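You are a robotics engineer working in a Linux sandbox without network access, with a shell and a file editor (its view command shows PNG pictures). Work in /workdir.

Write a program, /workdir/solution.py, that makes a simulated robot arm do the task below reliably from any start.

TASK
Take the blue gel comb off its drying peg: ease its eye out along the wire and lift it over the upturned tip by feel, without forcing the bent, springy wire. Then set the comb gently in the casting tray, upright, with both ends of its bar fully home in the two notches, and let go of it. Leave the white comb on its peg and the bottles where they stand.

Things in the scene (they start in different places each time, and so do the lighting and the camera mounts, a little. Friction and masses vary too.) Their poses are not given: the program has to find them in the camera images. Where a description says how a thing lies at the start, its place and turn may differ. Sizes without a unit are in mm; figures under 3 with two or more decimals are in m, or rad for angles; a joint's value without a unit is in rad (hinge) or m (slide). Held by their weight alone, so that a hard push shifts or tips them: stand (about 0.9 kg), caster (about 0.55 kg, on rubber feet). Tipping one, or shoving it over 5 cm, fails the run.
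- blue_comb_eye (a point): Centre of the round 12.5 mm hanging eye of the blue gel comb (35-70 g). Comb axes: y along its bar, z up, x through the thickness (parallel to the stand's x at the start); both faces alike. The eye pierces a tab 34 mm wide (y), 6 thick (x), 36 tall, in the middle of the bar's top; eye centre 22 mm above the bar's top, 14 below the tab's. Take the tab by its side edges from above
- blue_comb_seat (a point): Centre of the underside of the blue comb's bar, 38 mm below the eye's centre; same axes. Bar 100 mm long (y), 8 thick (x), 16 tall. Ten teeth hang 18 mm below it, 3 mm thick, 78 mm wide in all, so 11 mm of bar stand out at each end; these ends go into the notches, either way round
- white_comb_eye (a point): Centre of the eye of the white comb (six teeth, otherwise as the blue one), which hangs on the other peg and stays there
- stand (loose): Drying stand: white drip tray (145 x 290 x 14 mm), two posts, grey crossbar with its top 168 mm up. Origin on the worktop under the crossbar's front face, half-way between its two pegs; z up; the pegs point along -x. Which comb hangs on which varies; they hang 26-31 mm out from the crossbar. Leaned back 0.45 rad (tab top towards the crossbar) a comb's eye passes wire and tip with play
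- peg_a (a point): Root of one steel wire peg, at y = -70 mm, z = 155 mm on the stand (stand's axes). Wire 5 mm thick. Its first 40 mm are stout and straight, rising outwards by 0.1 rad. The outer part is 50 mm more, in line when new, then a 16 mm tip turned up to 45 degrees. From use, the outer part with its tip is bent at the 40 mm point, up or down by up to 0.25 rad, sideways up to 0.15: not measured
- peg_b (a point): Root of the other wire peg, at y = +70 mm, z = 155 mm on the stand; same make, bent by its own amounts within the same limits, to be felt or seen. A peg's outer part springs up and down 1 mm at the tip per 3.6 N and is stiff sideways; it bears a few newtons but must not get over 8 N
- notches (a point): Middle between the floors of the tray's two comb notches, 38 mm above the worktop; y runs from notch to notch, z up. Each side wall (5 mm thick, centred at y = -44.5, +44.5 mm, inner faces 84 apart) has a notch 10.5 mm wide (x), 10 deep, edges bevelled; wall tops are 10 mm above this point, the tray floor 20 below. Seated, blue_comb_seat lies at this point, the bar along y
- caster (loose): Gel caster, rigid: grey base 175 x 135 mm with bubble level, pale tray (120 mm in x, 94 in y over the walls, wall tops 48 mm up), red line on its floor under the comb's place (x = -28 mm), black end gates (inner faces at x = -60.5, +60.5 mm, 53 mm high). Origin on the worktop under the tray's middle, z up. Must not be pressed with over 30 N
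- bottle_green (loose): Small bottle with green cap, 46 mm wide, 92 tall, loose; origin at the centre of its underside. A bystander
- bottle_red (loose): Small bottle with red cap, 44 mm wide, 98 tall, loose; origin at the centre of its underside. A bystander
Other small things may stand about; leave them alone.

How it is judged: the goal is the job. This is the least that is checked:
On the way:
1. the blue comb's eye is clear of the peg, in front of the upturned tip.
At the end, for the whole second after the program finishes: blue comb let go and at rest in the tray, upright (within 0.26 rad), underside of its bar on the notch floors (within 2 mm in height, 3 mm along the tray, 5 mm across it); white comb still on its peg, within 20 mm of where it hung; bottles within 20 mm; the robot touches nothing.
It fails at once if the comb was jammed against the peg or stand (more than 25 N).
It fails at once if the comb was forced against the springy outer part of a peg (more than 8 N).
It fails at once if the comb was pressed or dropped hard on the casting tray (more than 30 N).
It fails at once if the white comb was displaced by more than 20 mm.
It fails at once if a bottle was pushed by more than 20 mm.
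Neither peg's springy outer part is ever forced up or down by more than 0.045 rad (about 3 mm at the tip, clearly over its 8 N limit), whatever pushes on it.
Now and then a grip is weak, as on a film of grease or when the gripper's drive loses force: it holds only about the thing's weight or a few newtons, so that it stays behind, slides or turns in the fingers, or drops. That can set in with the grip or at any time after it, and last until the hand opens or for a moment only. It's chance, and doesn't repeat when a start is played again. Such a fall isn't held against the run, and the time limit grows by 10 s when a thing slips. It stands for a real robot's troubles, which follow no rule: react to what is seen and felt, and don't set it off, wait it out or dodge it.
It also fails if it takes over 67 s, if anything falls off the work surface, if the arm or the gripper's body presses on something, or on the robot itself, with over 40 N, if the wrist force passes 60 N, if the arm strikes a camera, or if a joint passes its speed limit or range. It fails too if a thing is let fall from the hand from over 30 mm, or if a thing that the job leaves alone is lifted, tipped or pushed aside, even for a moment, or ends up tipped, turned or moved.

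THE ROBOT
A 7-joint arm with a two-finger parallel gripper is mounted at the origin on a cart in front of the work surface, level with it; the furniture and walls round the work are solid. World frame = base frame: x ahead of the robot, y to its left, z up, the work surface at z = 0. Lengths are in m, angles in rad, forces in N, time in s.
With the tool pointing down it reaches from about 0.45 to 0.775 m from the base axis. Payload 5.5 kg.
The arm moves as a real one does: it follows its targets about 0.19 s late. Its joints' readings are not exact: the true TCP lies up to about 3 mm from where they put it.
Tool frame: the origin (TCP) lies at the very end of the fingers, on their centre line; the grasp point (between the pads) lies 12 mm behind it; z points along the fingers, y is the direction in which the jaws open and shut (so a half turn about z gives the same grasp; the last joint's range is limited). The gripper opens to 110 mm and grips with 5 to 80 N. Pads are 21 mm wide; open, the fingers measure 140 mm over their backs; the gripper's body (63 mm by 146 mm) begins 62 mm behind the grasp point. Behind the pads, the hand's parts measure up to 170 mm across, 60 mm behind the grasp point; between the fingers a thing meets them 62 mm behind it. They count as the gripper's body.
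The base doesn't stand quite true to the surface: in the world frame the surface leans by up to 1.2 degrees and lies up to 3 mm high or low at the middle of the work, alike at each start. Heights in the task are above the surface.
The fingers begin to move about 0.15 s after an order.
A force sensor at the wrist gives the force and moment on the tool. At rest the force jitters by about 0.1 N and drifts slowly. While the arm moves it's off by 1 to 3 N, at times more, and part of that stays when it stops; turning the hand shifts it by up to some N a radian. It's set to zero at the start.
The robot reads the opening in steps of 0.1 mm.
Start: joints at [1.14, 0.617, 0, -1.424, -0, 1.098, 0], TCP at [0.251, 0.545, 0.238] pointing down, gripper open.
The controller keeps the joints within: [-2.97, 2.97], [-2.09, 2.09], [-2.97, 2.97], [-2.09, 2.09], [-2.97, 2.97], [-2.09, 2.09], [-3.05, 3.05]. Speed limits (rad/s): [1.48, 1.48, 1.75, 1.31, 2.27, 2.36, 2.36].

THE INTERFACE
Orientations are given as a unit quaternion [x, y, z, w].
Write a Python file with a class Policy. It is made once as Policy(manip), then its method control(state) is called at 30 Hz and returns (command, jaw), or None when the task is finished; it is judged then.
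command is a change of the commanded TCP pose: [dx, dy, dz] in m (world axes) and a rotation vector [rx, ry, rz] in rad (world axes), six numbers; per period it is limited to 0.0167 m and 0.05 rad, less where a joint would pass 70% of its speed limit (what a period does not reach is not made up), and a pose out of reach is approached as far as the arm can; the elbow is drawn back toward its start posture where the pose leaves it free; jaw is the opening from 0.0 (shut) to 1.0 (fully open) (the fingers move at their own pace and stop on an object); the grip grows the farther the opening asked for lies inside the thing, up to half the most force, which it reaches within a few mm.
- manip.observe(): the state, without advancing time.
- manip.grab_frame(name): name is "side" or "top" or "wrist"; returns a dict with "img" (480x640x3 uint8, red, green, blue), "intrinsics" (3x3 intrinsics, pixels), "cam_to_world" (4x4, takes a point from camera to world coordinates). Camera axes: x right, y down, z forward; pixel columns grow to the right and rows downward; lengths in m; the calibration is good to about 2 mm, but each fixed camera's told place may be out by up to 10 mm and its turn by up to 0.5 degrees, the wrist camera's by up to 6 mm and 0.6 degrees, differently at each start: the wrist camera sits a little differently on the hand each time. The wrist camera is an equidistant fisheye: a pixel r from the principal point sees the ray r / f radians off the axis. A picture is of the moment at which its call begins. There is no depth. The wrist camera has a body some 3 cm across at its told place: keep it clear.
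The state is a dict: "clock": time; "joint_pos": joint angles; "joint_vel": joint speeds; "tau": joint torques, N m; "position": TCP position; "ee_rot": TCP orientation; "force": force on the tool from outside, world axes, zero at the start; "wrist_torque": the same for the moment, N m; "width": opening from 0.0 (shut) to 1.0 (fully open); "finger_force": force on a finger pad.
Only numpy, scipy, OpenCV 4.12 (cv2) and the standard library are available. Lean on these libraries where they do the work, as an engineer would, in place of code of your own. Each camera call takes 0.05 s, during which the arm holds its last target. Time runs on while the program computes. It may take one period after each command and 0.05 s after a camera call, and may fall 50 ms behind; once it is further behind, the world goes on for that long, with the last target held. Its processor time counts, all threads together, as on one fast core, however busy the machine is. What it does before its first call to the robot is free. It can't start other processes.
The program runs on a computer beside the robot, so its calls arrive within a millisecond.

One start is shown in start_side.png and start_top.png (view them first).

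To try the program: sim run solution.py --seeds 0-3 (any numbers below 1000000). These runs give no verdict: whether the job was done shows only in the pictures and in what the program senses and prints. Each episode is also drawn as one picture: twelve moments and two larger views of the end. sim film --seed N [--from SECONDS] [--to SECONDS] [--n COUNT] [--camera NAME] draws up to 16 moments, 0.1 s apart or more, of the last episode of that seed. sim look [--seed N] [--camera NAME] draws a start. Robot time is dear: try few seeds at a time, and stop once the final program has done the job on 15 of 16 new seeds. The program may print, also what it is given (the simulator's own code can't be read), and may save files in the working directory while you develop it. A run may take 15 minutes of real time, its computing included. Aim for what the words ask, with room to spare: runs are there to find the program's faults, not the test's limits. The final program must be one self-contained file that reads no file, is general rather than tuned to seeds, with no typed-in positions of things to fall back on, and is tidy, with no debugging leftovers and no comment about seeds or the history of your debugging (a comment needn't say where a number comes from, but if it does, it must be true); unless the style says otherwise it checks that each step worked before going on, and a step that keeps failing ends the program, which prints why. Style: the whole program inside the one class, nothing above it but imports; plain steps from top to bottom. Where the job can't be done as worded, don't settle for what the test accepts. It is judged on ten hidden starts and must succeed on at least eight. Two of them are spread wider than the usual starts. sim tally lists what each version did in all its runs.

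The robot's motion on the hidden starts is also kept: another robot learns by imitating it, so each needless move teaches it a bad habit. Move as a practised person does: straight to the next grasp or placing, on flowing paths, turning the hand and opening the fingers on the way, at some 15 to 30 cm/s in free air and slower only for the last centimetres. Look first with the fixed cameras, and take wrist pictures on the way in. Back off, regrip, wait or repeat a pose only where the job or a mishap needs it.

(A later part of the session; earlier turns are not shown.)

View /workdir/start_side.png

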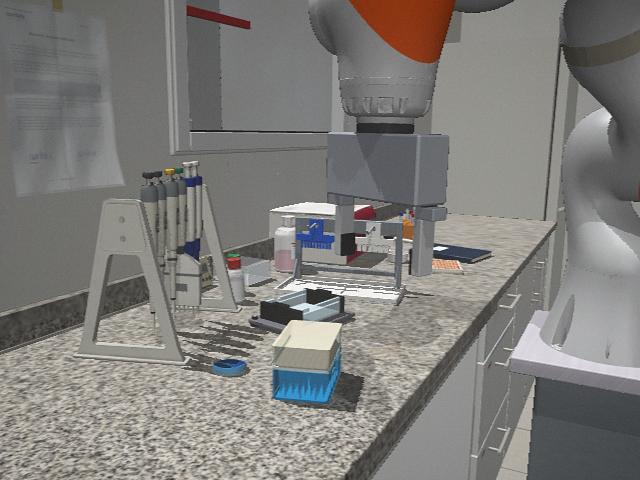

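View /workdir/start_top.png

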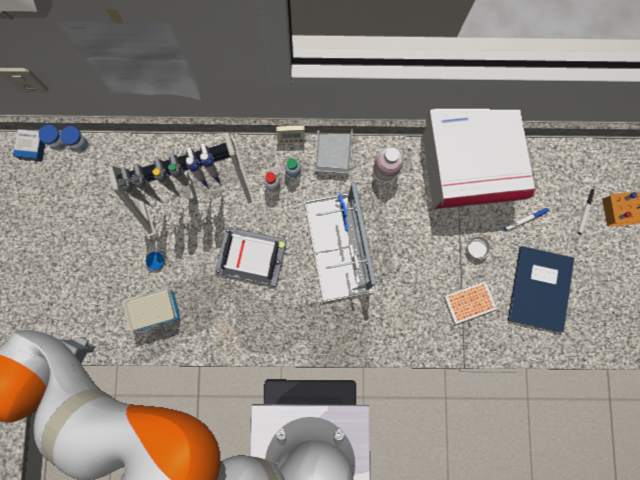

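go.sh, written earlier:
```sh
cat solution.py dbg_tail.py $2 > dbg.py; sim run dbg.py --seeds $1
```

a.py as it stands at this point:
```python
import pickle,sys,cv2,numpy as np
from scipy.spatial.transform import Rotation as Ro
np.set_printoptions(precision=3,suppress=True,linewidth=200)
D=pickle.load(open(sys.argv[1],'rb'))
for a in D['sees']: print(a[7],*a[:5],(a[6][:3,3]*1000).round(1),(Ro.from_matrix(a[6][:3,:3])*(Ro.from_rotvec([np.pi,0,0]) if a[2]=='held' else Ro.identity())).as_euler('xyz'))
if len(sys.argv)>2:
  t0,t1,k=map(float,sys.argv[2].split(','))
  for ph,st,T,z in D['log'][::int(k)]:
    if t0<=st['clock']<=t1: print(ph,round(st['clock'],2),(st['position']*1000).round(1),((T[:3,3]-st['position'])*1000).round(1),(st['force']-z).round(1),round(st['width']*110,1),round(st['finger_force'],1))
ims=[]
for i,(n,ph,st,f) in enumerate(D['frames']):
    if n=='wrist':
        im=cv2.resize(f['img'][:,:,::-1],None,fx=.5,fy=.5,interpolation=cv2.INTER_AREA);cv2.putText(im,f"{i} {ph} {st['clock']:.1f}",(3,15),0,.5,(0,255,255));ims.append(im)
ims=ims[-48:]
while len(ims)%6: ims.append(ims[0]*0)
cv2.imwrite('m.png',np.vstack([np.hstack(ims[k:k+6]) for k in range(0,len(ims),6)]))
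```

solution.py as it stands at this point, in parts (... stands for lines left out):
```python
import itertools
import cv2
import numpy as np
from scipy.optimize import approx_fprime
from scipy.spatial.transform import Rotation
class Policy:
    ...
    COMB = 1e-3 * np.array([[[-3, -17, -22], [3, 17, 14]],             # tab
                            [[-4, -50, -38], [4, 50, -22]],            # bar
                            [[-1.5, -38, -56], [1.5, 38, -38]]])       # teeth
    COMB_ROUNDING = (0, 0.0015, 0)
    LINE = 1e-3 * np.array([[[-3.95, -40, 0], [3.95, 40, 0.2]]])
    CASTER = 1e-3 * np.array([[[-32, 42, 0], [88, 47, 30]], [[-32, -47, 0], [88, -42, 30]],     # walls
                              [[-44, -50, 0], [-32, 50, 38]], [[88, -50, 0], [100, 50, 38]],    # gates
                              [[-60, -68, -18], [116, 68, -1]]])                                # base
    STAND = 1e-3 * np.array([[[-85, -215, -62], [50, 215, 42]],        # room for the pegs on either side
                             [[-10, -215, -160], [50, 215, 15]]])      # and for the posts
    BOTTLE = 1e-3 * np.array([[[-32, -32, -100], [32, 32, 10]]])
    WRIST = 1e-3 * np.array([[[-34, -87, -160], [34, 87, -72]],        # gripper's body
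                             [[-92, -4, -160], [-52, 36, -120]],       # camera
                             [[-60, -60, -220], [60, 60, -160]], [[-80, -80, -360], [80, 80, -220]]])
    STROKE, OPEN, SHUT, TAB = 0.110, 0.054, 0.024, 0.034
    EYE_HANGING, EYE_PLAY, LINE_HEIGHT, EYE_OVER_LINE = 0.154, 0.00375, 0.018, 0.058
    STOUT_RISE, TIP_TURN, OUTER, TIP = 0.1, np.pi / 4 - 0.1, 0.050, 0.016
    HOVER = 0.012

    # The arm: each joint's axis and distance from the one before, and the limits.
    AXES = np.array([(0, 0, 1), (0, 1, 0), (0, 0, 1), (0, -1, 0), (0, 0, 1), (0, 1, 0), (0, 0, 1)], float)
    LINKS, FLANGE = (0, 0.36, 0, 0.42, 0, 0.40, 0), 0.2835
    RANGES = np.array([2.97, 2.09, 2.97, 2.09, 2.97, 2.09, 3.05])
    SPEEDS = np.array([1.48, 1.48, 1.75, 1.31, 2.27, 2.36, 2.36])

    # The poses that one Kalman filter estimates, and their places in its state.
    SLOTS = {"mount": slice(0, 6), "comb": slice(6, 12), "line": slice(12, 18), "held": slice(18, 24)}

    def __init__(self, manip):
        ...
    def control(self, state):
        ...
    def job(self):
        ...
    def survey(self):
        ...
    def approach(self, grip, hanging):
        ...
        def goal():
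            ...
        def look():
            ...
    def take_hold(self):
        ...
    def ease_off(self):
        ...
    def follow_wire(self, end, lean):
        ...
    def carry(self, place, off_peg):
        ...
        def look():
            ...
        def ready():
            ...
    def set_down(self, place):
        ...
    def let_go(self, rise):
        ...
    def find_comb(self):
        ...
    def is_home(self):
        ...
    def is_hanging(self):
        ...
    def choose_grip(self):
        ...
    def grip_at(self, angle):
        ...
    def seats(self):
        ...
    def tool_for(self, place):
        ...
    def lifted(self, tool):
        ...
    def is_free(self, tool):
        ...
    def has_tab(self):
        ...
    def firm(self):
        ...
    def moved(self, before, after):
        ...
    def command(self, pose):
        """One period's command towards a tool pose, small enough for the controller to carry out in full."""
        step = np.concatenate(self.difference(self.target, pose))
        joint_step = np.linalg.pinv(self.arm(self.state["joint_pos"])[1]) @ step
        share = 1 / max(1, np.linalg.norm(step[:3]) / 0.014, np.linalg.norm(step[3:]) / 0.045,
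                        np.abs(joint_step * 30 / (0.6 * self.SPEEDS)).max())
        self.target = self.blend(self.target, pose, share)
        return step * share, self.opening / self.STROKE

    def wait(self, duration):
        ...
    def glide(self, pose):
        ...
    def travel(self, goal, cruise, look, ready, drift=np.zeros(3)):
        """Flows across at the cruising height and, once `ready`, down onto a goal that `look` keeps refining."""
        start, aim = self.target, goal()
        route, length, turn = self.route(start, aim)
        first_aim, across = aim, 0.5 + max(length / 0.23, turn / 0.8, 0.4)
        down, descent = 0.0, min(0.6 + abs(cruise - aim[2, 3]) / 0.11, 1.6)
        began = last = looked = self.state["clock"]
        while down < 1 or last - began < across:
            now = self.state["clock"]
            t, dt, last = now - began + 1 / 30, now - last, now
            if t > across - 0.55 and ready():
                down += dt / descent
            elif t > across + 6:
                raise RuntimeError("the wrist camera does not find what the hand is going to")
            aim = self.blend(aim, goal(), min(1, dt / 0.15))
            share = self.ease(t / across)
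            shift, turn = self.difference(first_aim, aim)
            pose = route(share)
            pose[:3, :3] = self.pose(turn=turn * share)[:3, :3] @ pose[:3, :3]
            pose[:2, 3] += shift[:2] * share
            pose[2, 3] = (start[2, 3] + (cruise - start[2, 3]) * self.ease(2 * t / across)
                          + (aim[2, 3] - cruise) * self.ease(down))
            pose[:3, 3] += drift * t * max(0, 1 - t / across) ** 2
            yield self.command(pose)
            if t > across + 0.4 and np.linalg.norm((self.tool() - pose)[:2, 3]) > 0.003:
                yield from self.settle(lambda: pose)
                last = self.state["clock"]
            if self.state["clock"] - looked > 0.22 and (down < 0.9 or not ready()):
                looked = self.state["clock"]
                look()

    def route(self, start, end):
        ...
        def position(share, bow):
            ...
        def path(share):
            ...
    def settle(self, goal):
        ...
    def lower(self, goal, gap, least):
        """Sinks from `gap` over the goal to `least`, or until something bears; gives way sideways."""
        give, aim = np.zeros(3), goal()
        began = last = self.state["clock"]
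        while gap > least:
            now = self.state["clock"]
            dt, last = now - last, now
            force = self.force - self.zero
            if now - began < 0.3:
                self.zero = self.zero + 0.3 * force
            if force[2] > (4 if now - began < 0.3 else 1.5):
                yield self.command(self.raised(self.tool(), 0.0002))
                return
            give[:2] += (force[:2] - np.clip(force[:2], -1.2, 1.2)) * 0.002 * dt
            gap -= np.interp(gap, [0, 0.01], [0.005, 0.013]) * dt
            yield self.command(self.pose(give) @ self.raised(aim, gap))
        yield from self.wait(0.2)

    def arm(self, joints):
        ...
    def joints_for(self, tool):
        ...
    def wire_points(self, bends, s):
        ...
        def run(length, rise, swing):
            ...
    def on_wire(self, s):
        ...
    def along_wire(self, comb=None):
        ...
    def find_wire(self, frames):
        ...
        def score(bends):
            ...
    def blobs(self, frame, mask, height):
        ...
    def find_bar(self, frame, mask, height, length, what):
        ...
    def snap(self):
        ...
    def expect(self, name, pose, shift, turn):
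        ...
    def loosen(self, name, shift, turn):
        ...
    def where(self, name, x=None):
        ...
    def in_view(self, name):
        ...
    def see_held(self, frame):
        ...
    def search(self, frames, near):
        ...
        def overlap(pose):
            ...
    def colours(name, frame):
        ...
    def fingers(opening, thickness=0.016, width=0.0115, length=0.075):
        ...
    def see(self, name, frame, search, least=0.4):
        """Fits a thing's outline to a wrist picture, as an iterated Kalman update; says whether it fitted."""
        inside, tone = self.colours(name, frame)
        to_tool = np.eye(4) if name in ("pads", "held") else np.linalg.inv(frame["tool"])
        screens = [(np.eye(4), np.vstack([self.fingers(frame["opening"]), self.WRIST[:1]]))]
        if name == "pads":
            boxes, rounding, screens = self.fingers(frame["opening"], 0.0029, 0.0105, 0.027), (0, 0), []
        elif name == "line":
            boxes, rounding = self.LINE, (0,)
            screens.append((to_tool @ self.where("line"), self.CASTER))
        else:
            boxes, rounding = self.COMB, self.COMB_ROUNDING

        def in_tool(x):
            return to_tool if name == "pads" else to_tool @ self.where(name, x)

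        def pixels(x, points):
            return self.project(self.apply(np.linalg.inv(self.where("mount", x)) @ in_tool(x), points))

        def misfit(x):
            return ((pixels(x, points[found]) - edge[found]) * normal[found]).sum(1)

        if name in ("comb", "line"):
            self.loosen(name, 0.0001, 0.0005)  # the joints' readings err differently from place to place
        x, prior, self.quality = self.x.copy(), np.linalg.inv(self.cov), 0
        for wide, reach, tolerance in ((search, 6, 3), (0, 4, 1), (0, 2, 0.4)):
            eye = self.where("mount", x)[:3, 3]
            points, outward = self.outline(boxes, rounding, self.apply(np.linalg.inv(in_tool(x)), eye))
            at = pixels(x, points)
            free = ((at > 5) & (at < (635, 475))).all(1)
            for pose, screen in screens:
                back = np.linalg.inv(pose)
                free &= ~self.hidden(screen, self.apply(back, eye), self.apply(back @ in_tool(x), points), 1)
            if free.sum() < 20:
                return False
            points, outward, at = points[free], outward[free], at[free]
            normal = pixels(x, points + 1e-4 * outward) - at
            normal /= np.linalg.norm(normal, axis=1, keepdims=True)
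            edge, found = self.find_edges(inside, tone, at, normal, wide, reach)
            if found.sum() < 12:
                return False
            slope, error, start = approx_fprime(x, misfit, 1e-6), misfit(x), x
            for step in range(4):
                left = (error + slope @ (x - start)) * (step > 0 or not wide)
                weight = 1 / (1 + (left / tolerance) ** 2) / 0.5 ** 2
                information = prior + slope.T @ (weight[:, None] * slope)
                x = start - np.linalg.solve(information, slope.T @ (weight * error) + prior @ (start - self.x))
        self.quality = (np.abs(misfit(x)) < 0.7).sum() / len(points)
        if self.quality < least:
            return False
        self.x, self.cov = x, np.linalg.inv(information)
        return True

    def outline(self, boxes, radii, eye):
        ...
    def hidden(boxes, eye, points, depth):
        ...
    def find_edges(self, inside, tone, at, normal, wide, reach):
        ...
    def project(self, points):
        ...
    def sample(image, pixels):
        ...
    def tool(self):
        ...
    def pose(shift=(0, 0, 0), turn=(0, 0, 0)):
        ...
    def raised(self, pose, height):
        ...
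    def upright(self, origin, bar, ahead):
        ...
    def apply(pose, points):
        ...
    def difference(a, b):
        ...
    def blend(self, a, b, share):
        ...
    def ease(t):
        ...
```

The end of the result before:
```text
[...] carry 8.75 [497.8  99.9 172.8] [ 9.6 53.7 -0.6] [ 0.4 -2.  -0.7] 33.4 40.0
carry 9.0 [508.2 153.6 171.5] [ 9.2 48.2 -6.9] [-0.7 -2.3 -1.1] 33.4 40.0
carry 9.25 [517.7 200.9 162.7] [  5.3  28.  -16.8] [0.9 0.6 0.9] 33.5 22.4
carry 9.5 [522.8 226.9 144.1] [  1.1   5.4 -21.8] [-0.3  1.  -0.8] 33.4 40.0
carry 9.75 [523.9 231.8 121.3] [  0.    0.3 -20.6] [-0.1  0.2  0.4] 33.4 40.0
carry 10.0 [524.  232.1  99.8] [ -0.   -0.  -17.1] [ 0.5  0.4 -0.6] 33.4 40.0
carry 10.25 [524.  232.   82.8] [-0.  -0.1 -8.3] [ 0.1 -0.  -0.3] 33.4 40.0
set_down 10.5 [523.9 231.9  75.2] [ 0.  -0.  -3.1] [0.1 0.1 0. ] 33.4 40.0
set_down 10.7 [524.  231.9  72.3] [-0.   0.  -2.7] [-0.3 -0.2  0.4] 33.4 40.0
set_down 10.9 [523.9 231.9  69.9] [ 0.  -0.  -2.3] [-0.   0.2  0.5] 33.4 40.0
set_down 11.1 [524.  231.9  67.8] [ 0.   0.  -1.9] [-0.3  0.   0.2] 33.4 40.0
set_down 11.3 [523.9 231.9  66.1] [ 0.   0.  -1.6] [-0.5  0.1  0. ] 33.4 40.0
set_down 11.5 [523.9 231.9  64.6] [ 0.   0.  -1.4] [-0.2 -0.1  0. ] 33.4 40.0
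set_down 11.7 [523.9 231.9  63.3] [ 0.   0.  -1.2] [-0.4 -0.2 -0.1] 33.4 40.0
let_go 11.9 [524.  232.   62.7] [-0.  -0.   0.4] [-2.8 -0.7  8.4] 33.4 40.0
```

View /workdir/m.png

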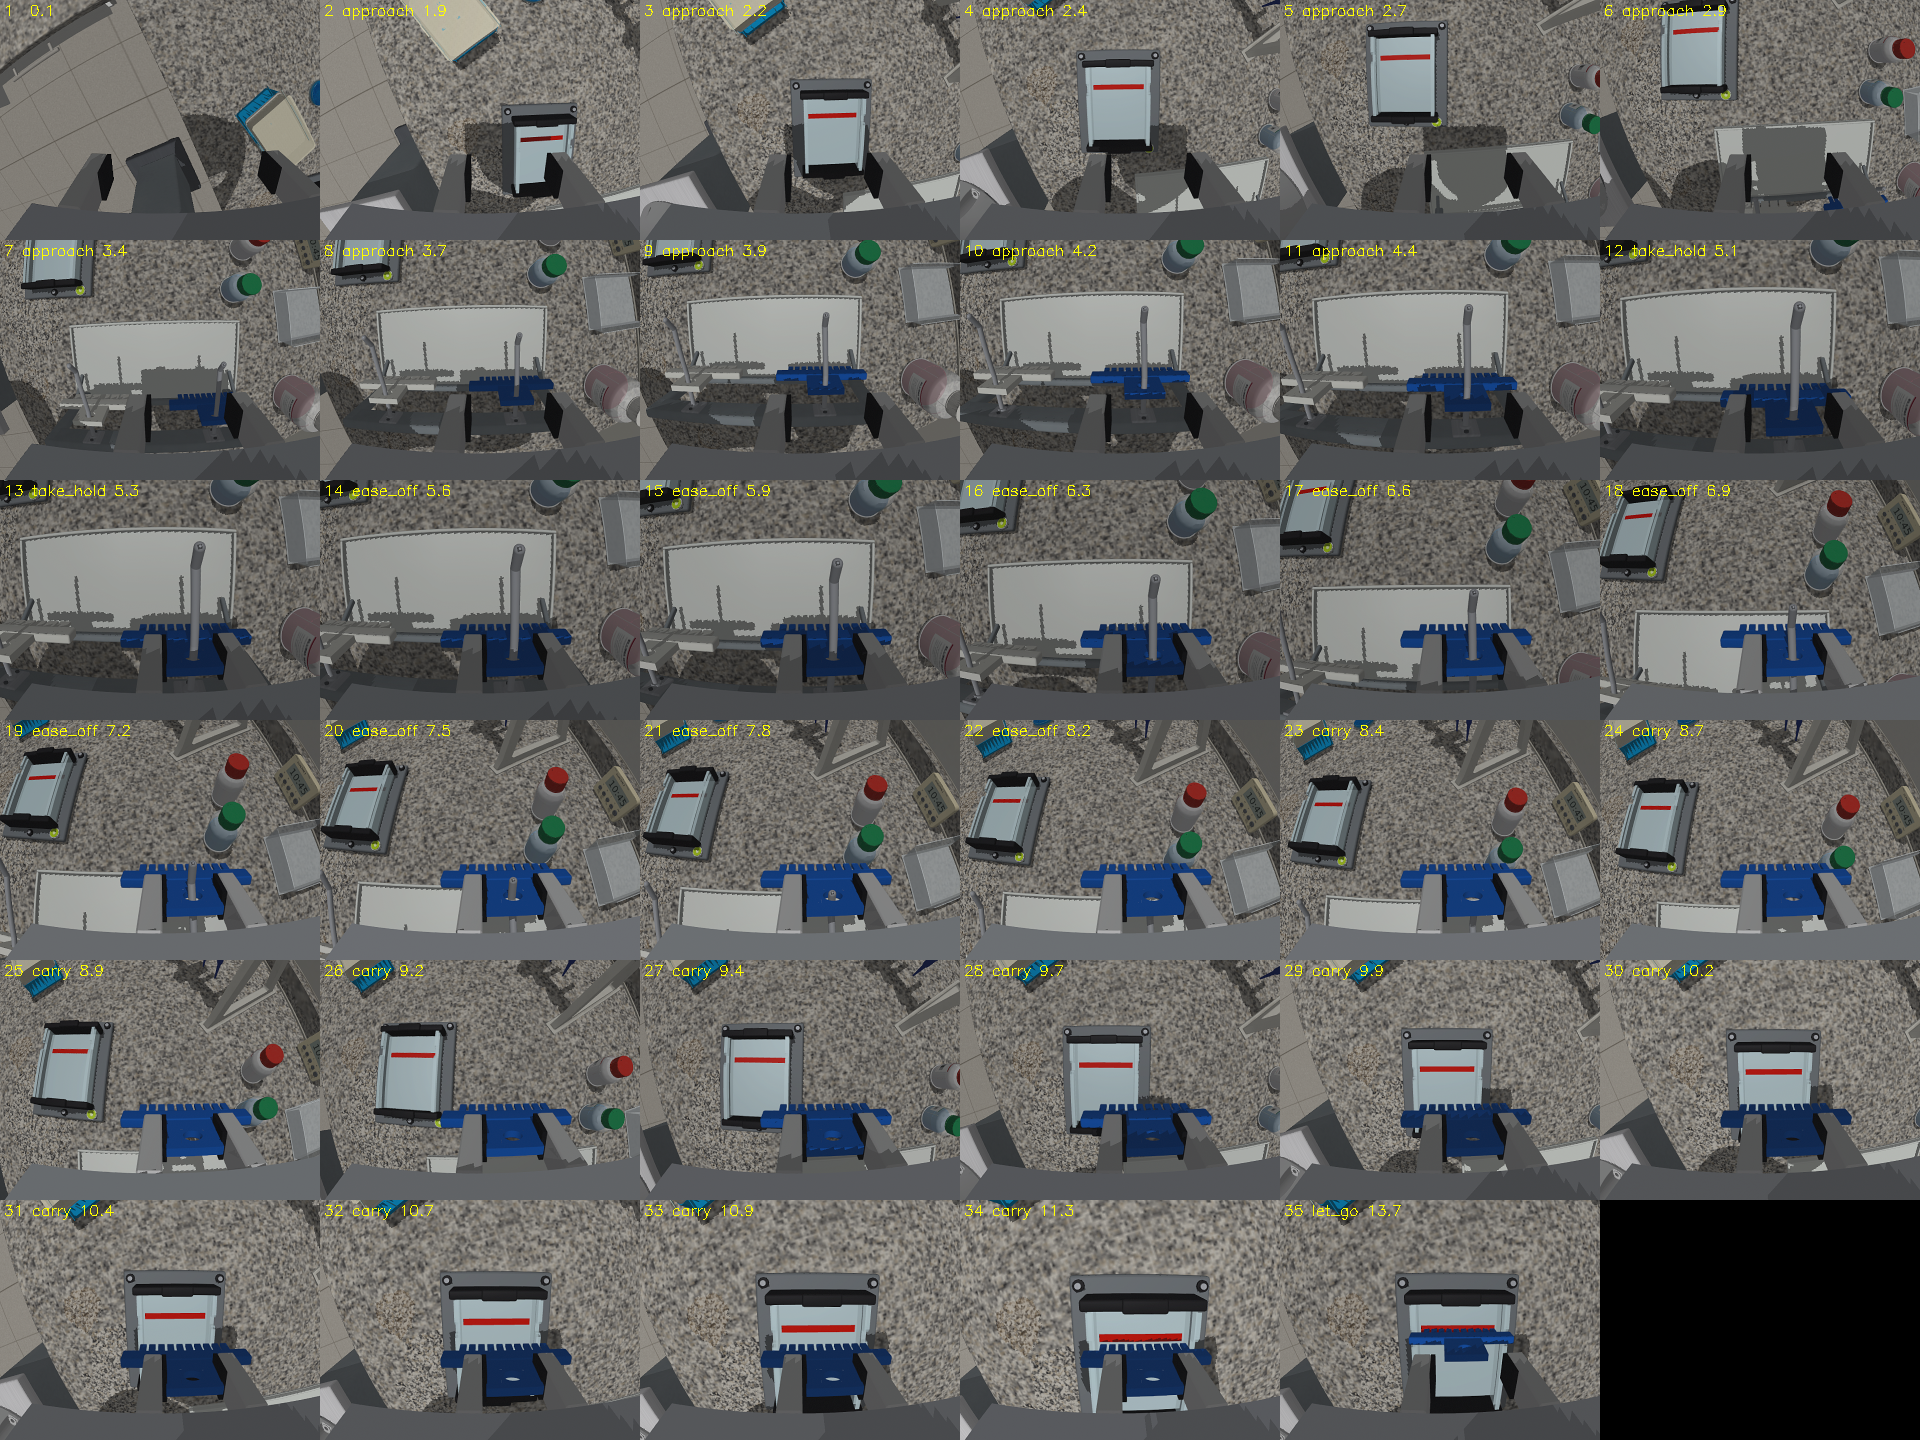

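```bash
cd /workdir; cat > ed.py <<'E'
def rep(*pairs,fn='/workdir/solution.py'):
    s=open(fn).read()
    for a,b in pairs:
        assert s.count(a)==1,(s.count(a),a)
        s=s.replace(a,b)
    open(fn,'w').write(s)
E
python3 - <<'E'
from ed import rep
rep(('''        screens = [(np.eye(4), np.vstack([self.fingers(frame["opening"]), self.WRIST[:1]]))]
        if name == "pads":
            boxes, rounding, screens = self.fingers(frame["opening"], 0.0029, 0.0105, 0.027), (0, 0), []
        elif name == "line":
            boxes, rounding = self.LINE, (0,)
            screens.append((to_tool @ self.where("line"), self.CASTER))
        else:
            boxes, rounding = self.COMB, self.COMB_ROUNDING
''','''        hand = np.vstack([self.fingers(frame["opening"]), self.WRIST[:1]])
        boxes, rounding = {"pads": (self.fingers(frame["opening"], 0.0029, 0.0105, 0.027), (0, 0)),
                           "line": (self.LINE, (0,))}.get(name, (self.COMB, self.COMB_ROUNDING))
'''),
('''            points, outward = self.outline(boxes, rounding, self.apply(np.linalg.inv(in_tool(x)), eye))
''','''            own_eye = self.apply(np.linalg.inv(in_tool(x)), eye)
            points, outward = self.outline(boxes, rounding, own_eye)
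'''),
('''            for pose, screen in screens:
                back = np.linalg.inv(pose)
                free &= ~self.hidden(screen, self.apply(back, eye), self.apply(back @ in_tool(x), points), 1)
''','''            if name != "pads":
                free &= ~self.hidden(hand, eye, self.apply(in_tool(x), points), 1)
            if name == "line":
                free &= ~self.hidden(self.CASTER, own_eye, points, 1)
'''),
('''        joint_step = np.linalg.pinv(self.arm(self.state["joint_pos"])[1]) @ step
''','''        joints = self.state["joint_pos"] + self.LAG * self.state["joint_vel"]
        joint_step = np.linalg.pinv(self.arm(joints)[1]) @ step
'''),
("(0.6 * self.SPEEDS)","(0.56 * self.SPEEDS)"),
("    LINKS, FLANGE = (0, 0.36, 0, 0.42, 0, 0.40, 0), 0.2835","    LINKS, FLANGE, LAG = (0, 0.36, 0, 0.42, 0, 0.40, 0), 0.2835, 0.19"),
("np.interp(gap, [0, 0.01], [0.005, 0.013])","np.interp(gap, [0, 0.003, 0.01], [0.003, 0.009, 0.012])"),
('''            if t > across + 0.4 and np.linalg.norm((self.tool() - pose)[:2, 3]) > 0.003:
                yield from self.settle(lambda: pose)
                last = self.state["clock"]
''','''            astray = (self.tool() - pose)[:2, 3] if t > across + 0.45 else np.zeros(2)
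            if np.linalg.norm(astray) > 0.003:
                yield from self.settle(lambda: pose)
                last = self.state["clock"]
            else:
                self.target[:2, 3] += 0.07 * astray  # motion that the controller has left out is made up
'''))
E
cat > inj_wire.py <<'E'

B2=Policy
class Policy(B2):
    n=0
    def firm(s):
        if s.phase=='ease_off' and s.n<2 and s.along_wire()>(0.02,0.057)[s.n]: s.hit=1;return False
        return super().firm()
    def let_go(s,rise):
        if getattr(s,'hit',0): s.n+=1;s.hit=0
        yield from super().let_go(rise)
E
cat > inj_drop.py <<'E'

B2=Policy
class Policy(B2):
    t0=None;done=False
    def control(s,st):
        r=super().control(st)
        if s.phase=='carry' and s.t0 is None: s.t0=st['clock'];s.dl=np.random.default_rng().uniform(0.1,1.7);print('drop after',s.dl)
        if r is not None and s.t0 and not s.done and st['clock']>s.t0+s.dl:
            if s.phase=='carry': return r[0],0.042/0.11
            s.done=True
        return r
    def choose_grip(s):
        c=s.where('comb');print('fallen at',c[:3,3],'z-axis',c[:3,2],'in line frame',(np.linalg.inv(s.where('line'))@c)[:3,3],'peg',(np.linalg.inv(s.peg)@c)[:3,3])
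        t=time.process_time();g,p=super().choose_grip();print(' grip',np.degrees(Rotation.from_matrix(g[:3,:3]).as_euler('xyz')).round(),'place',p[:3,3],p[:3,2],round(time.process_time()-t,2),'s');return g,p
E
bash go.sh 4 inj_wire.py; bash go.sh 5 inj_drop.py
```

```text
seed 4: ran (26.49 s, 1.79 s of it while the program computed)
  peaks (forces smoothed over 0.04 s; joint_speed as a share of its limit): {'wrist_N': 3.9, 'joint_speed': 0.56}
  printed:
    wire [ 0.01   0.21  -0.051] 0.035 6 views 0.094 s
    The grip gave way on the wire.
    The grip gave way on the wire.
    The grip gave way on the wire.
    Stopped: the comb is nowhere to be seen
    approach@0.0 take_hold@5.2 ease_off@5.5 let_go@7.8 find_comb@8.0 approach@10.7 take_hold@12.4 ease_off@12.7 let_go@13.5 find_comb@13.7 approach@13.9 take_hold@14.3 ease_off@14.6 let_go@19.2 find_comb@19.4 end 24.5
    take_hold Fmax 0.7; ease_off Fmax 2.4; let_go Fmax 1.6; minfinger 2 fails [(8.13, 'comb', 0.0), (10.73, 'comb', 0.12), (10.73, 'comb', 0.18), (10.73, 'comb', 0.17), (19.56, 'comb', 0.0), (22.16, 'comb', 0.03), (22.16, 'comb', 0.06), (22.16, 'comb', 0.03), (22.16, 'comb', 0.1), (22.16, 'comb', 0.12), (22.16, 'comb', 0.13), (22.16, 'comb', 0.11)] minq {'held': 0.81, 'pads': 0.75, 'line': 1.0, 'comb': 0.2} maxcpu 0.017
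    final seat err mm [450.143 -24.131 -39.789] [0.36  1.953 0.061]
    /workdir/d/r14592457.pkl
seed 4 drawn, picture: /workdir/pics/film_10_4.png
1 run
seed 5: stopped at 37.48 s: the program stopped with an error, or used up its computing time (37.48 s, 0.69 s of it while the program computed)
  peaks (forces smoothed over 0.04 s; joint_speed as a share of its limit): {'wrist_N': 4.89, 'joint_speed': 0.49}
  printed:
    Traceback (most recent call last):
      File "/workdir/dbg.py", line 885, in control
        r=super().control(st)
      File "/workdir/dbg.py", line 863, in control
        if r is None or ((st['clock']>66 or np.linalg.norm(st['force'])>18) and not hasattr(s,'rep')): s.rep=1;s.report(st)
                                                                                                               ~~~~~~~~^^^^
      File "/workdir/dbg.py", line 879, in report
        pickle.dump(dict(frames=s.frames,log=s.log,sees=s.sees,w=getattr(s,'wdata',None)),open(fn,'wb'))
        ~~~~~~~~~~~^^^^^^^^^^^^^^^^^^^^^^^^^^^^^^^^^^^^^^^^^^^^^^^^^^^^^^^^^^^^^^^^^^^^^^^^^^^^^^^^^^^^^
    OSError: [Errno 27] File too large
    wire [ 0.011 -0.045  0.136] 0.035 6 views 0.091 s
    drop after 0.9192808373074011
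    The comb has dropped.
    fallen at [ 0.561 -0.032 -0.001] z-axis [-0.105 -0.994  0.007] in line frame [ 0.291  0.147 -0.014] peg [-0.14  -0.097 -0.154]
     grip [ -0. -75. 180.] place [0.027 0.    0.034] [-1.  0.  0.] 0.02 s
    fallen at [0.407 0.227 0.05 ] z-axis [-0.023  1.     0.006] in line frame [0.027 0.    0.034] peg [-0.381 -0.278 -0.102]
     grip [180. -45.   0.] place [0.    0.    0.058] [0. 0. 1.] 0.02 s
    approach@0.0 take_hold@5.2 ease_off@5.5 carry@8.2 find_comb@9.4 approach@11.4 take_hold@14.9 carry@15.1 set_down@21.7 let_go@23.2 approach@24.1 take_hold@28.7 carry@28.9 set_down@35.0 let_go@36.5 end 37.4
    take_hold Fmax 0.3; ease_off Fmax 2.0; carry Fmax 4.1; set_down Fmax 2.8; let_go Fmax 5.7; minfinger 0 fails [(9.43, 'comb', 0.4), (20.12, 'line', 0.0), (20.38, 'line', 0.0), (20.62, 'line', 0.0), (20.88, 'line', 0.0), (21.12, 'line', 0.0), (21.38, 'line', 0.0), (34.48, 'line', 0.0), (34.73, 'line', 0.0)] minq {'line': 0.98, 'pads': 0.93, 'comb': 0.56, 'held': 0.81} maxcpu 0.022
    final seat err mm [-0.238  0.093  0.477] [-0.003 -0.008 -0.001]
    /workdir/d/r14684443.pkl
seed 5 drawn, picture: /workdir/pics/film_11_5.png
1 run
```

```bash
cd /workdir; rm d/r14684443.pkl; python3 a.py d/r14592457.pkl 5.2,20,4 | awk '!($3=="find_comb" && $4=="comb" && ($2==10.73||$2>21))' | grep -v "^find_comb"; sed -i 's/ims=ims\[-48:\]/ims=ims[int(sys.argv[3]) if len(sys.argv)>3 else -48:][:48]/' a.py; python3 a.py d/r14592457.pkl 0,0,1 11 >/dev/null
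```

View /workdir/m.png

View /workdir/pics/film_11_5.png

```text
1 0.05  pads True 0.96 [ -70.6   17.1 -141.9] [-0.285  0.002 -1.565]
2 2.17 approach pads True 0.75 [ -70.6   17.2 -141.9] [-0.285  0.002 -1.565]
2 2.17 approach line True 1.0 [430.7 198.5  16.6] [ 0.001  0.001 -1.424]
3 2.42 approach pads True 0.93 [ -70.7   17.1 -141.9] [-0.285  0.002 -1.565]
3 2.42 approach line True 1.0 [430.6 198.3  16.4] [ 0.002  0.001 -1.424]
4 2.67 approach pads True 1.0 [ -70.7   17.1 -141.9] [-0.285  0.002 -1.565]
4 2.67 approach line True 1.0 [430.5 198.3  16.4] [ 0.003  0.001 -1.424]
5 3.62 approach comb True 0.81 [ 467.2 -186.5  149.7] [ 0.002  0.049 -1.69 ]
6 3.87 approach comb True 0.88 [ 467.2 -186.9  149.3] [ 0.     0.057 -1.69 ]
7 4.12 approach comb True 0.88 [ 467.2 -186.8  149.2] [ 0.     0.059 -1.69 ]
8 4.37 approach comb True 0.88 [ 467.1 -186.8  149.1] [ 0.     0.061 -1.69 ]
9 4.62 approach comb True 0.86 [ 467.1 -186.7  149.2] [ 0.     0.061 -1.69 ]
11 5.48 take_hold held True 0.83 [ -0.4  -0.2 -17.2] [0.    0.005 0.   ]
12 5.8 ease_off held True 0.83 [ -0.4  -0.1 -17.3] [ 0.     0.006 -0.   ]
13 6.12 ease_off held True 0.83 [ -0.4  -0.1 -17.3] [ 0.     0.006 -0.   ]
14 6.43 ease_off held True 0.83 [ -0.4  -0.2 -17.2] [-0.001  0.006  0.   ]
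15 6.75 ease_off held True 0.81 [ -0.4  -0.2 -17. ] [-0.     0.008 -0.   ]
16 6.83 ease_off held True 0.83 [ -0.4  -0.1 -17. ] [ 0.001  0.009 -0.   ]
17 7.98 let_go comb True 0.83 [ 469.  -156.8  157.3] [-0.002  0.139 -1.69 ]
18 8.13 find_comb comb False 0.0 [ 469.  -156.8  157.3] [-0.002  0.139 -1.69 ]
21 11.43 approach comb True 0.9 [ 466.  -192.2  148.4] [ 0.03   0.064 -1.727]
22 11.68 approach comb True 0.88 [ 466.  -191.9  148.4] [ 0.028  0.065 -1.727]
23 11.93 approach comb True 0.87 [ 465.8 -191.7  148.5] [ 0.027  0.065 -1.727]
24 12.71 take_hold held True 0.83 [ -0.4  -0.2 -17.3] [-0.003  0.006  0.   ]
25 12.96 ease_off held True 0.84 [ -0.3  -0.2 -17.2] [-0.002  0.005 -0.   ]
26 13.68 let_go comb True 0.84 [ 466.4 -191.1  149. ] [ 0.002  0.046 -1.693]
27 13.86 find_comb comb True 0.82 [ 466.5 -190.9  149. ] [-0.003  0.062 -1.693]
28 14.21 approach comb True 0.81 [ 466.5 -191.1  148.9] [-0.002  0.061 -1.694]
29 14.59 take_hold held True 0.84 [ -0.   -0.2 -17.1] [-0.002  0.004  0.002]
30 14.91 ease_off held True 0.84 [ -0.   -0.3 -17.1] [-0.003  0.004  0.002]
31 15.22 ease_off held True 0.84 [  0.   -0.2 -17.1] [-0.003  0.004  0.003]
32 15.54 ease_off held True 0.83 [ -0.   -0.3 -17.1] [-0.003  0.004  0.002]
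33 15.86 ease_off held True 0.81 [  0.   -0.2 -16.9] [-0.001  0.006  0.001]
34 16.18 ease_off held True 0.83 [ -0.   -0.1 -16.9] [0.    0.007 0.001]
35 16.49 ease_off held True 0.83 [ -0.   -0.1 -16.9] [0.001 0.007 0.001]
36 16.81 ease_off held True 0.86 [ -0.   -0.2 -16.9] [-0.     0.007  0.001]
37 17.09 ease_off held True 0.86 [ -0.   -0.1 -16.9] [0.    0.007 0.001]
38 19.38 let_go comb True 0.86 [ 470.5 -140.1  162.9] [-0.003  0.142 -1.69 ]
39 19.56 find_comb comb False 0.0 [ 470.5 -140.1  162.9] [-0.003  0.142 -1.69 ]
take_hold 5.35 [ 467.1 -185.7  132.4] [ 0.1 -0.  -0.2] [-0.2 -0.2  0.5] 54.0 0.0
ease_off 5.48 [ 467.1 -185.6  132.3] [ 0.1 -0.1 -0.1] [ 0.2 -0.1  0.6] 33.4 40.1
ease_off 5.67 [ 467.2 -185.6  132.3] [0.2 1.7 1.2] [-0.1 -0.4  0.5] 33.4 40.0
ease_off 5.8 [ 467.2 -184.6  133. ] [0.5 3.8 2.2] [ 0.  -0.1  0.1] 33.4 40.0
ease_off 5.98 [ 467.5 -181.5  134.6] [0.8 7.7 2.8] [-0.  -0.5 -0.3] 33.4 40.0
ease_off 6.12 [ 467.9 -176.8  136.2] [0.8 8.3 2.7] [-0.4 -0.  -0.6] 33.4 40.0
ease_off 6.3 [ 468.4 -170.4  138.1] [1.  9.4 3.1] [-0.7 -0.   0. ] 33.4 40.0
ease_off 6.43 [ 468.7 -164.6  139.6] [1.1 9.1 3.3] [-1.  -0.2 -1.4] 33.4 40.0
ease_off 6.62 [ 469.2 -157.5  141.7] [1.2 9.7 3.7] [-0.3  0.6 -0.5] 33.4 40.0
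ease_off 6.75 [ 469.6 -151.4  143.5] [0.6 4.3 1.8] [-1.  -0.  -0.2] 33.4 40.0
ease_off 6.98 [ 470.1 -146.8  145.3] [ 0.2 -0.5  0.1] [ 0.3 -0.4 -0.5] 33.4 40.0
ease_off 7.12 [ 470.1 -147.1  145.3] [ 0.1 -0.8  0. ] [-0.1 -0.5 -0.8] 33.4 40.0
ease_off 7.25 [ 470.1 -147.6  145.3] [ 0.1 -1.5 -0.2] [-0.2 -0.6 -0.8] 33.4 40.0
ease_off 7.38 [ 469.9 -148.5  144.9] [ 0.1 -2.2 -0.2] [-0.5 -1.1 -0.6] 33.4 40.0
ease_off 7.52 [ 469.5 -149.8  144.2] [ 0.3 -2.6  0.2] [-0.9 -0.7 -0.1] 33.4 40.0
ease_off 7.65 [ 469.2 -151.3  143.7] [ 0.6 -2.3  0.6] [-0.2  1.3  0.3] 33.4 40.0
let_go 7.78 [ 469.1 -152.6  143.7] [ 0.5 -1.3  0.6] [0.2 0.2 0.2] 33.4 40.0
let_go 7.92 [ 469.5 -153.3  144. ] [ 0.2 -0.6  0.2] [0.1 1.2 0. ] 33.4 40.0
approach 10.73 [ 433.8 -172.8  240.1] [-6.7  0.8 -0.4] [-1.1 -1.  -0.2] 48.0 0.0
approach 11.57 [ 428.3 -172.5  237.9] [ 22.  -10.8 -41.1] [-2.2  1.4  3. ] 50.7 0.0
approach 11.76 [ 447.1 -181.2  203.6] [ 19.5  -9.9 -54.9] [ 1.6  1.1 -2.9] 53.9 0.0
approach 11.89 [ 459.2 -187.2  173. ] [  7.4  -3.8 -33.5] [-1.5 -1.3  0.3] 54.0 0.0
approach 12.07 [ 465.2 -190.2  146.5] [  1.3  -0.5 -14.2] [ 0.1 -0.1  0.3] 54.0 0.0
approach 12.21 [ 466.1 -190.6  137.4] [ 0.3 -0.1 -5.8] [-0.7  0.1 -0.3] 54.0 0.0
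approach 12.34 [ 466.3 -190.6  133.3] [ 0.1 -0.  -1.7] [-0.   0.2  0.7] 54.0 0.0
take_hold 12.47 [ 466.4 -190.6  132. ] [-0.  -0.  -0.5] [ 0.1 -0.  -0. ] 54.0 0.0
take_hold 12.61 [ 466.5 -190.6  131.7] [-0.1 -0.  -0.1] [ 0.1  0.2 -0.1] 52.5 0.0
ease_off 12.79 [ 466.5 -190.7  131.6] [0.  0.6 0.3] [0.2 0.1 0.8] 33.4 40.0
ease_off 12.93 [ 466.5 -190.4  131.8] [0. 0. 0.] [-0.3 -0.2 -0.1] 33.7 9.5
ease_off 13.11 [ 466.6 -190.1  132. ] [-0.1 -0.4  0.6] [ 0.   0.1 -0.1] 33.8 1.7
ease_off 13.24 [ 466.6 -190.3  132.2] [-0.  -0.2  1.7] [-0.2  0.3 -0.2] 33.8 1.7
ease_off 13.38 [ 466.6 -190.5  133.2] [-0.1 -0.1  1.9] [-0.5  0.4  0.1] 33.8 1.7
let_go 13.51 [ 466.6 -190.5  134.3] [-0.1  0.   1. ] [ 0.   0.  -0.4] 33.4 40.0
let_go 13.64 [ 466.6 -190.5  135. ] [-0.1 -0.   0.3] [-0.   0.5 -0.1] 35.0 0.0
approach 14.01 [ 466.6 -190.5  135.3] [-0.1  0.4 -2. ] [0.1 0.3 0.4] 48.0 0.0
approach 14.14 [ 466.6 -190.3  134.3] [-0.1  0.4 -2.3] [0.5 0.4 0. ] 52.9 0.0
take_hold 14.32 [ 466.6 -190.   132.6] [-0.  -0.1 -0.6] [-0.1 -0.  -0.1] 54.0 0.0
take_hold 14.46 [ 466.7 -190.   132.1] [-0.1 -0.  -0.2] [ 0.  -0.1  0.5] 54.0 0.0
ease_off 14.59 [ 466.7 -190.1  132. ] [-0.1 -0.  -0.1] [-0.1  0.   0.7] 33.4 40.0
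ease_off 14.78 [ 466.7 -190.   132. ] [0.1 1.7 1.2] [ 0.1 -0.5  0.5] 33.4 40.0
ease_off 14.91 [ 466.8 -189.   132.6] [0.3 3.7 2.3] [ 0.3 -0.3 -0.9] 33.4 40.0
ease_off 15.09 [ 467.  -186.1  134.3] [0.8 7.6 2.4] [-0.4 -0.6 -0.9] 33.4 40.0
ease_off 15.22 [ 467.5 -181.5  135.7] [0.8 8.3 1.9] [ 0.3 -0.2 -0.3] 33.4 40.0
ease_off 15.41 [ 468.1 -175.   137. ] [0.8 9.2 2.7] [ 0.3 -0.4 -0.2] 33.4 40.0
ease_off 15.54 [ 468.5 -169.4  138.4] [0.9 9.  3.1] [-0.1 -1.  -0.5] 33.4 40.0
ease_off 15.72 [ 469.  -162.4  140.4] [0.9 9.5 3.5] [ 0.2 -0.7 -0.1] 33.4 40.0
ease_off 15.86 [ 469.4 -156.5  142.2] [1.  9.1 3.6] [ 0.5 -1.1 -0.5] 33.4 40.0
ease_off 16.04 [ 470.  -149.5  144.6] [0.9 9.4 3.8] [-0.7 -0.8 -1.2] 33.4 40.0
ease_off 16.18 [ 470.5 -143.7  146.6] [0.9 8.7 3.7] [-0.8 -0.3 -1.1] 33.4 40.0
ease_off 16.36 [ 471.1 -136.9  149.2] [0.8 8.8 3.6] [-0.2 -0.  -1.2] 33.4 40.0
ease_off 16.49 [ 471.5 -131.5  151.2] [0.7 8.1 3.2] [-0.6 -1.1 -0.4] 33.4 40.0
ease_off 16.68 [ 472.1 -125.4  153.6] [0.5 6.8 3.6] [ 0.3 -1.6 -1. ] 33.4 40.0
ease_off 16.81 [ 472.4 -121.1  155.8] [0.3 5.  5.3] [-0.3 -0.1 -0.6] 33.4 40.0
ease_off 16.99 [ 472.7 -117.2  159.7] [0.3 4.6 6.7] [-0.1 -0.3 -0.9] 33.4 40.0
ease_off 17.18 [ 473.  -114.5  163.7] [-0.2 -1.7 -2.5] [-0.2  0.1 -0.3] 33.4 40.0
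ease_off 17.31 [ 473.  -115.4  162.2] [-0.2 -1.7 -2.7] [-0.3  0.  -0.5] 33.4 40.0
ease_off 17.44 [ 472.9 -116.5  160.6] [-0.3 -2.7 -3.8] [ 0.2  0.  -0.7] 33.4 40.0
ease_off 17.57 [ 472.8 -118.1  158.3] [-0.4 -5.  -3.7] [ 0.5  0.5 -0.4] 33.4 40.0
ease_off 17.71 [ 472.6 -121.   156. ] [-0.5 -6.2 -2.7] [ 0.5  0.4 -0.8] 33.4 40.0
ease_off 17.84 [ 472.3 -124.6  154.4] [-0.3 -2.6 -1. ] [-0.4 -0.8 -0.6] 33.4 40.0
ease_off 17.98 [ 472.2 -126.4  153.6] [-0.1 -0.8 -0.3] [ 0.1 -0.1 -0.9] 33.4 40.0
ease_off 18.11 [ 472.1 -127.   153.3] [-0.1 -0.6 -0.4] [ 0.5 -0.2 -0.7] 33.4 40.0
ease_off 18.24 [ 472.  -127.5  153. ] [-0.1 -1.1 -0.6] [ 0.2 -0.9 -1.4] 33.4 40.0
ease_off 18.38 [ 471.9 -128.1  152.3] [-0.1 -1.7 -0.8] [-0.  -0.5 -1.4] 33.4 40.0
ease_off 18.51 [ 471.6 -129.1  151.4] [-0.  -2.3 -0.5] [ 0.5 -0.6 -0.5] 33.4 40.0
ease_off 18.64 [ 471.2 -130.4  150.5] [ 0.1 -2.6 -0.1] [ 0.1  0.2 -0.4] 33.4 40.0
ease_off 18.77 [ 470.8 -131.8  149.7] [ 0.3 -2.6  0.4] [ 0.2 -0.3 -0.8] 33.4 40.0
ease_off 18.91 [ 470.6 -133.4  149.2] [ 0.4 -2.3  0.6] [-0.1  0.1  0. ] 33.4 40.0
ease_off 19.04 [ 470.5 -134.7  149.2] [ 0.4 -1.7  0.6] [-0.2  0.4  0. ] 33.4 40.0
let_go 19.18 [ 470.7 -135.6  149.4] [ 0.2 -0.9  0.4] [ 0.5  0.9 -0.4] 33.4 40.0
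let_go 19.31 [ 470.9 -136.1  149.6] [ 0.  -0.4  0.2] [ 0.4  0.1 -0.2] 33.4 40.0
```

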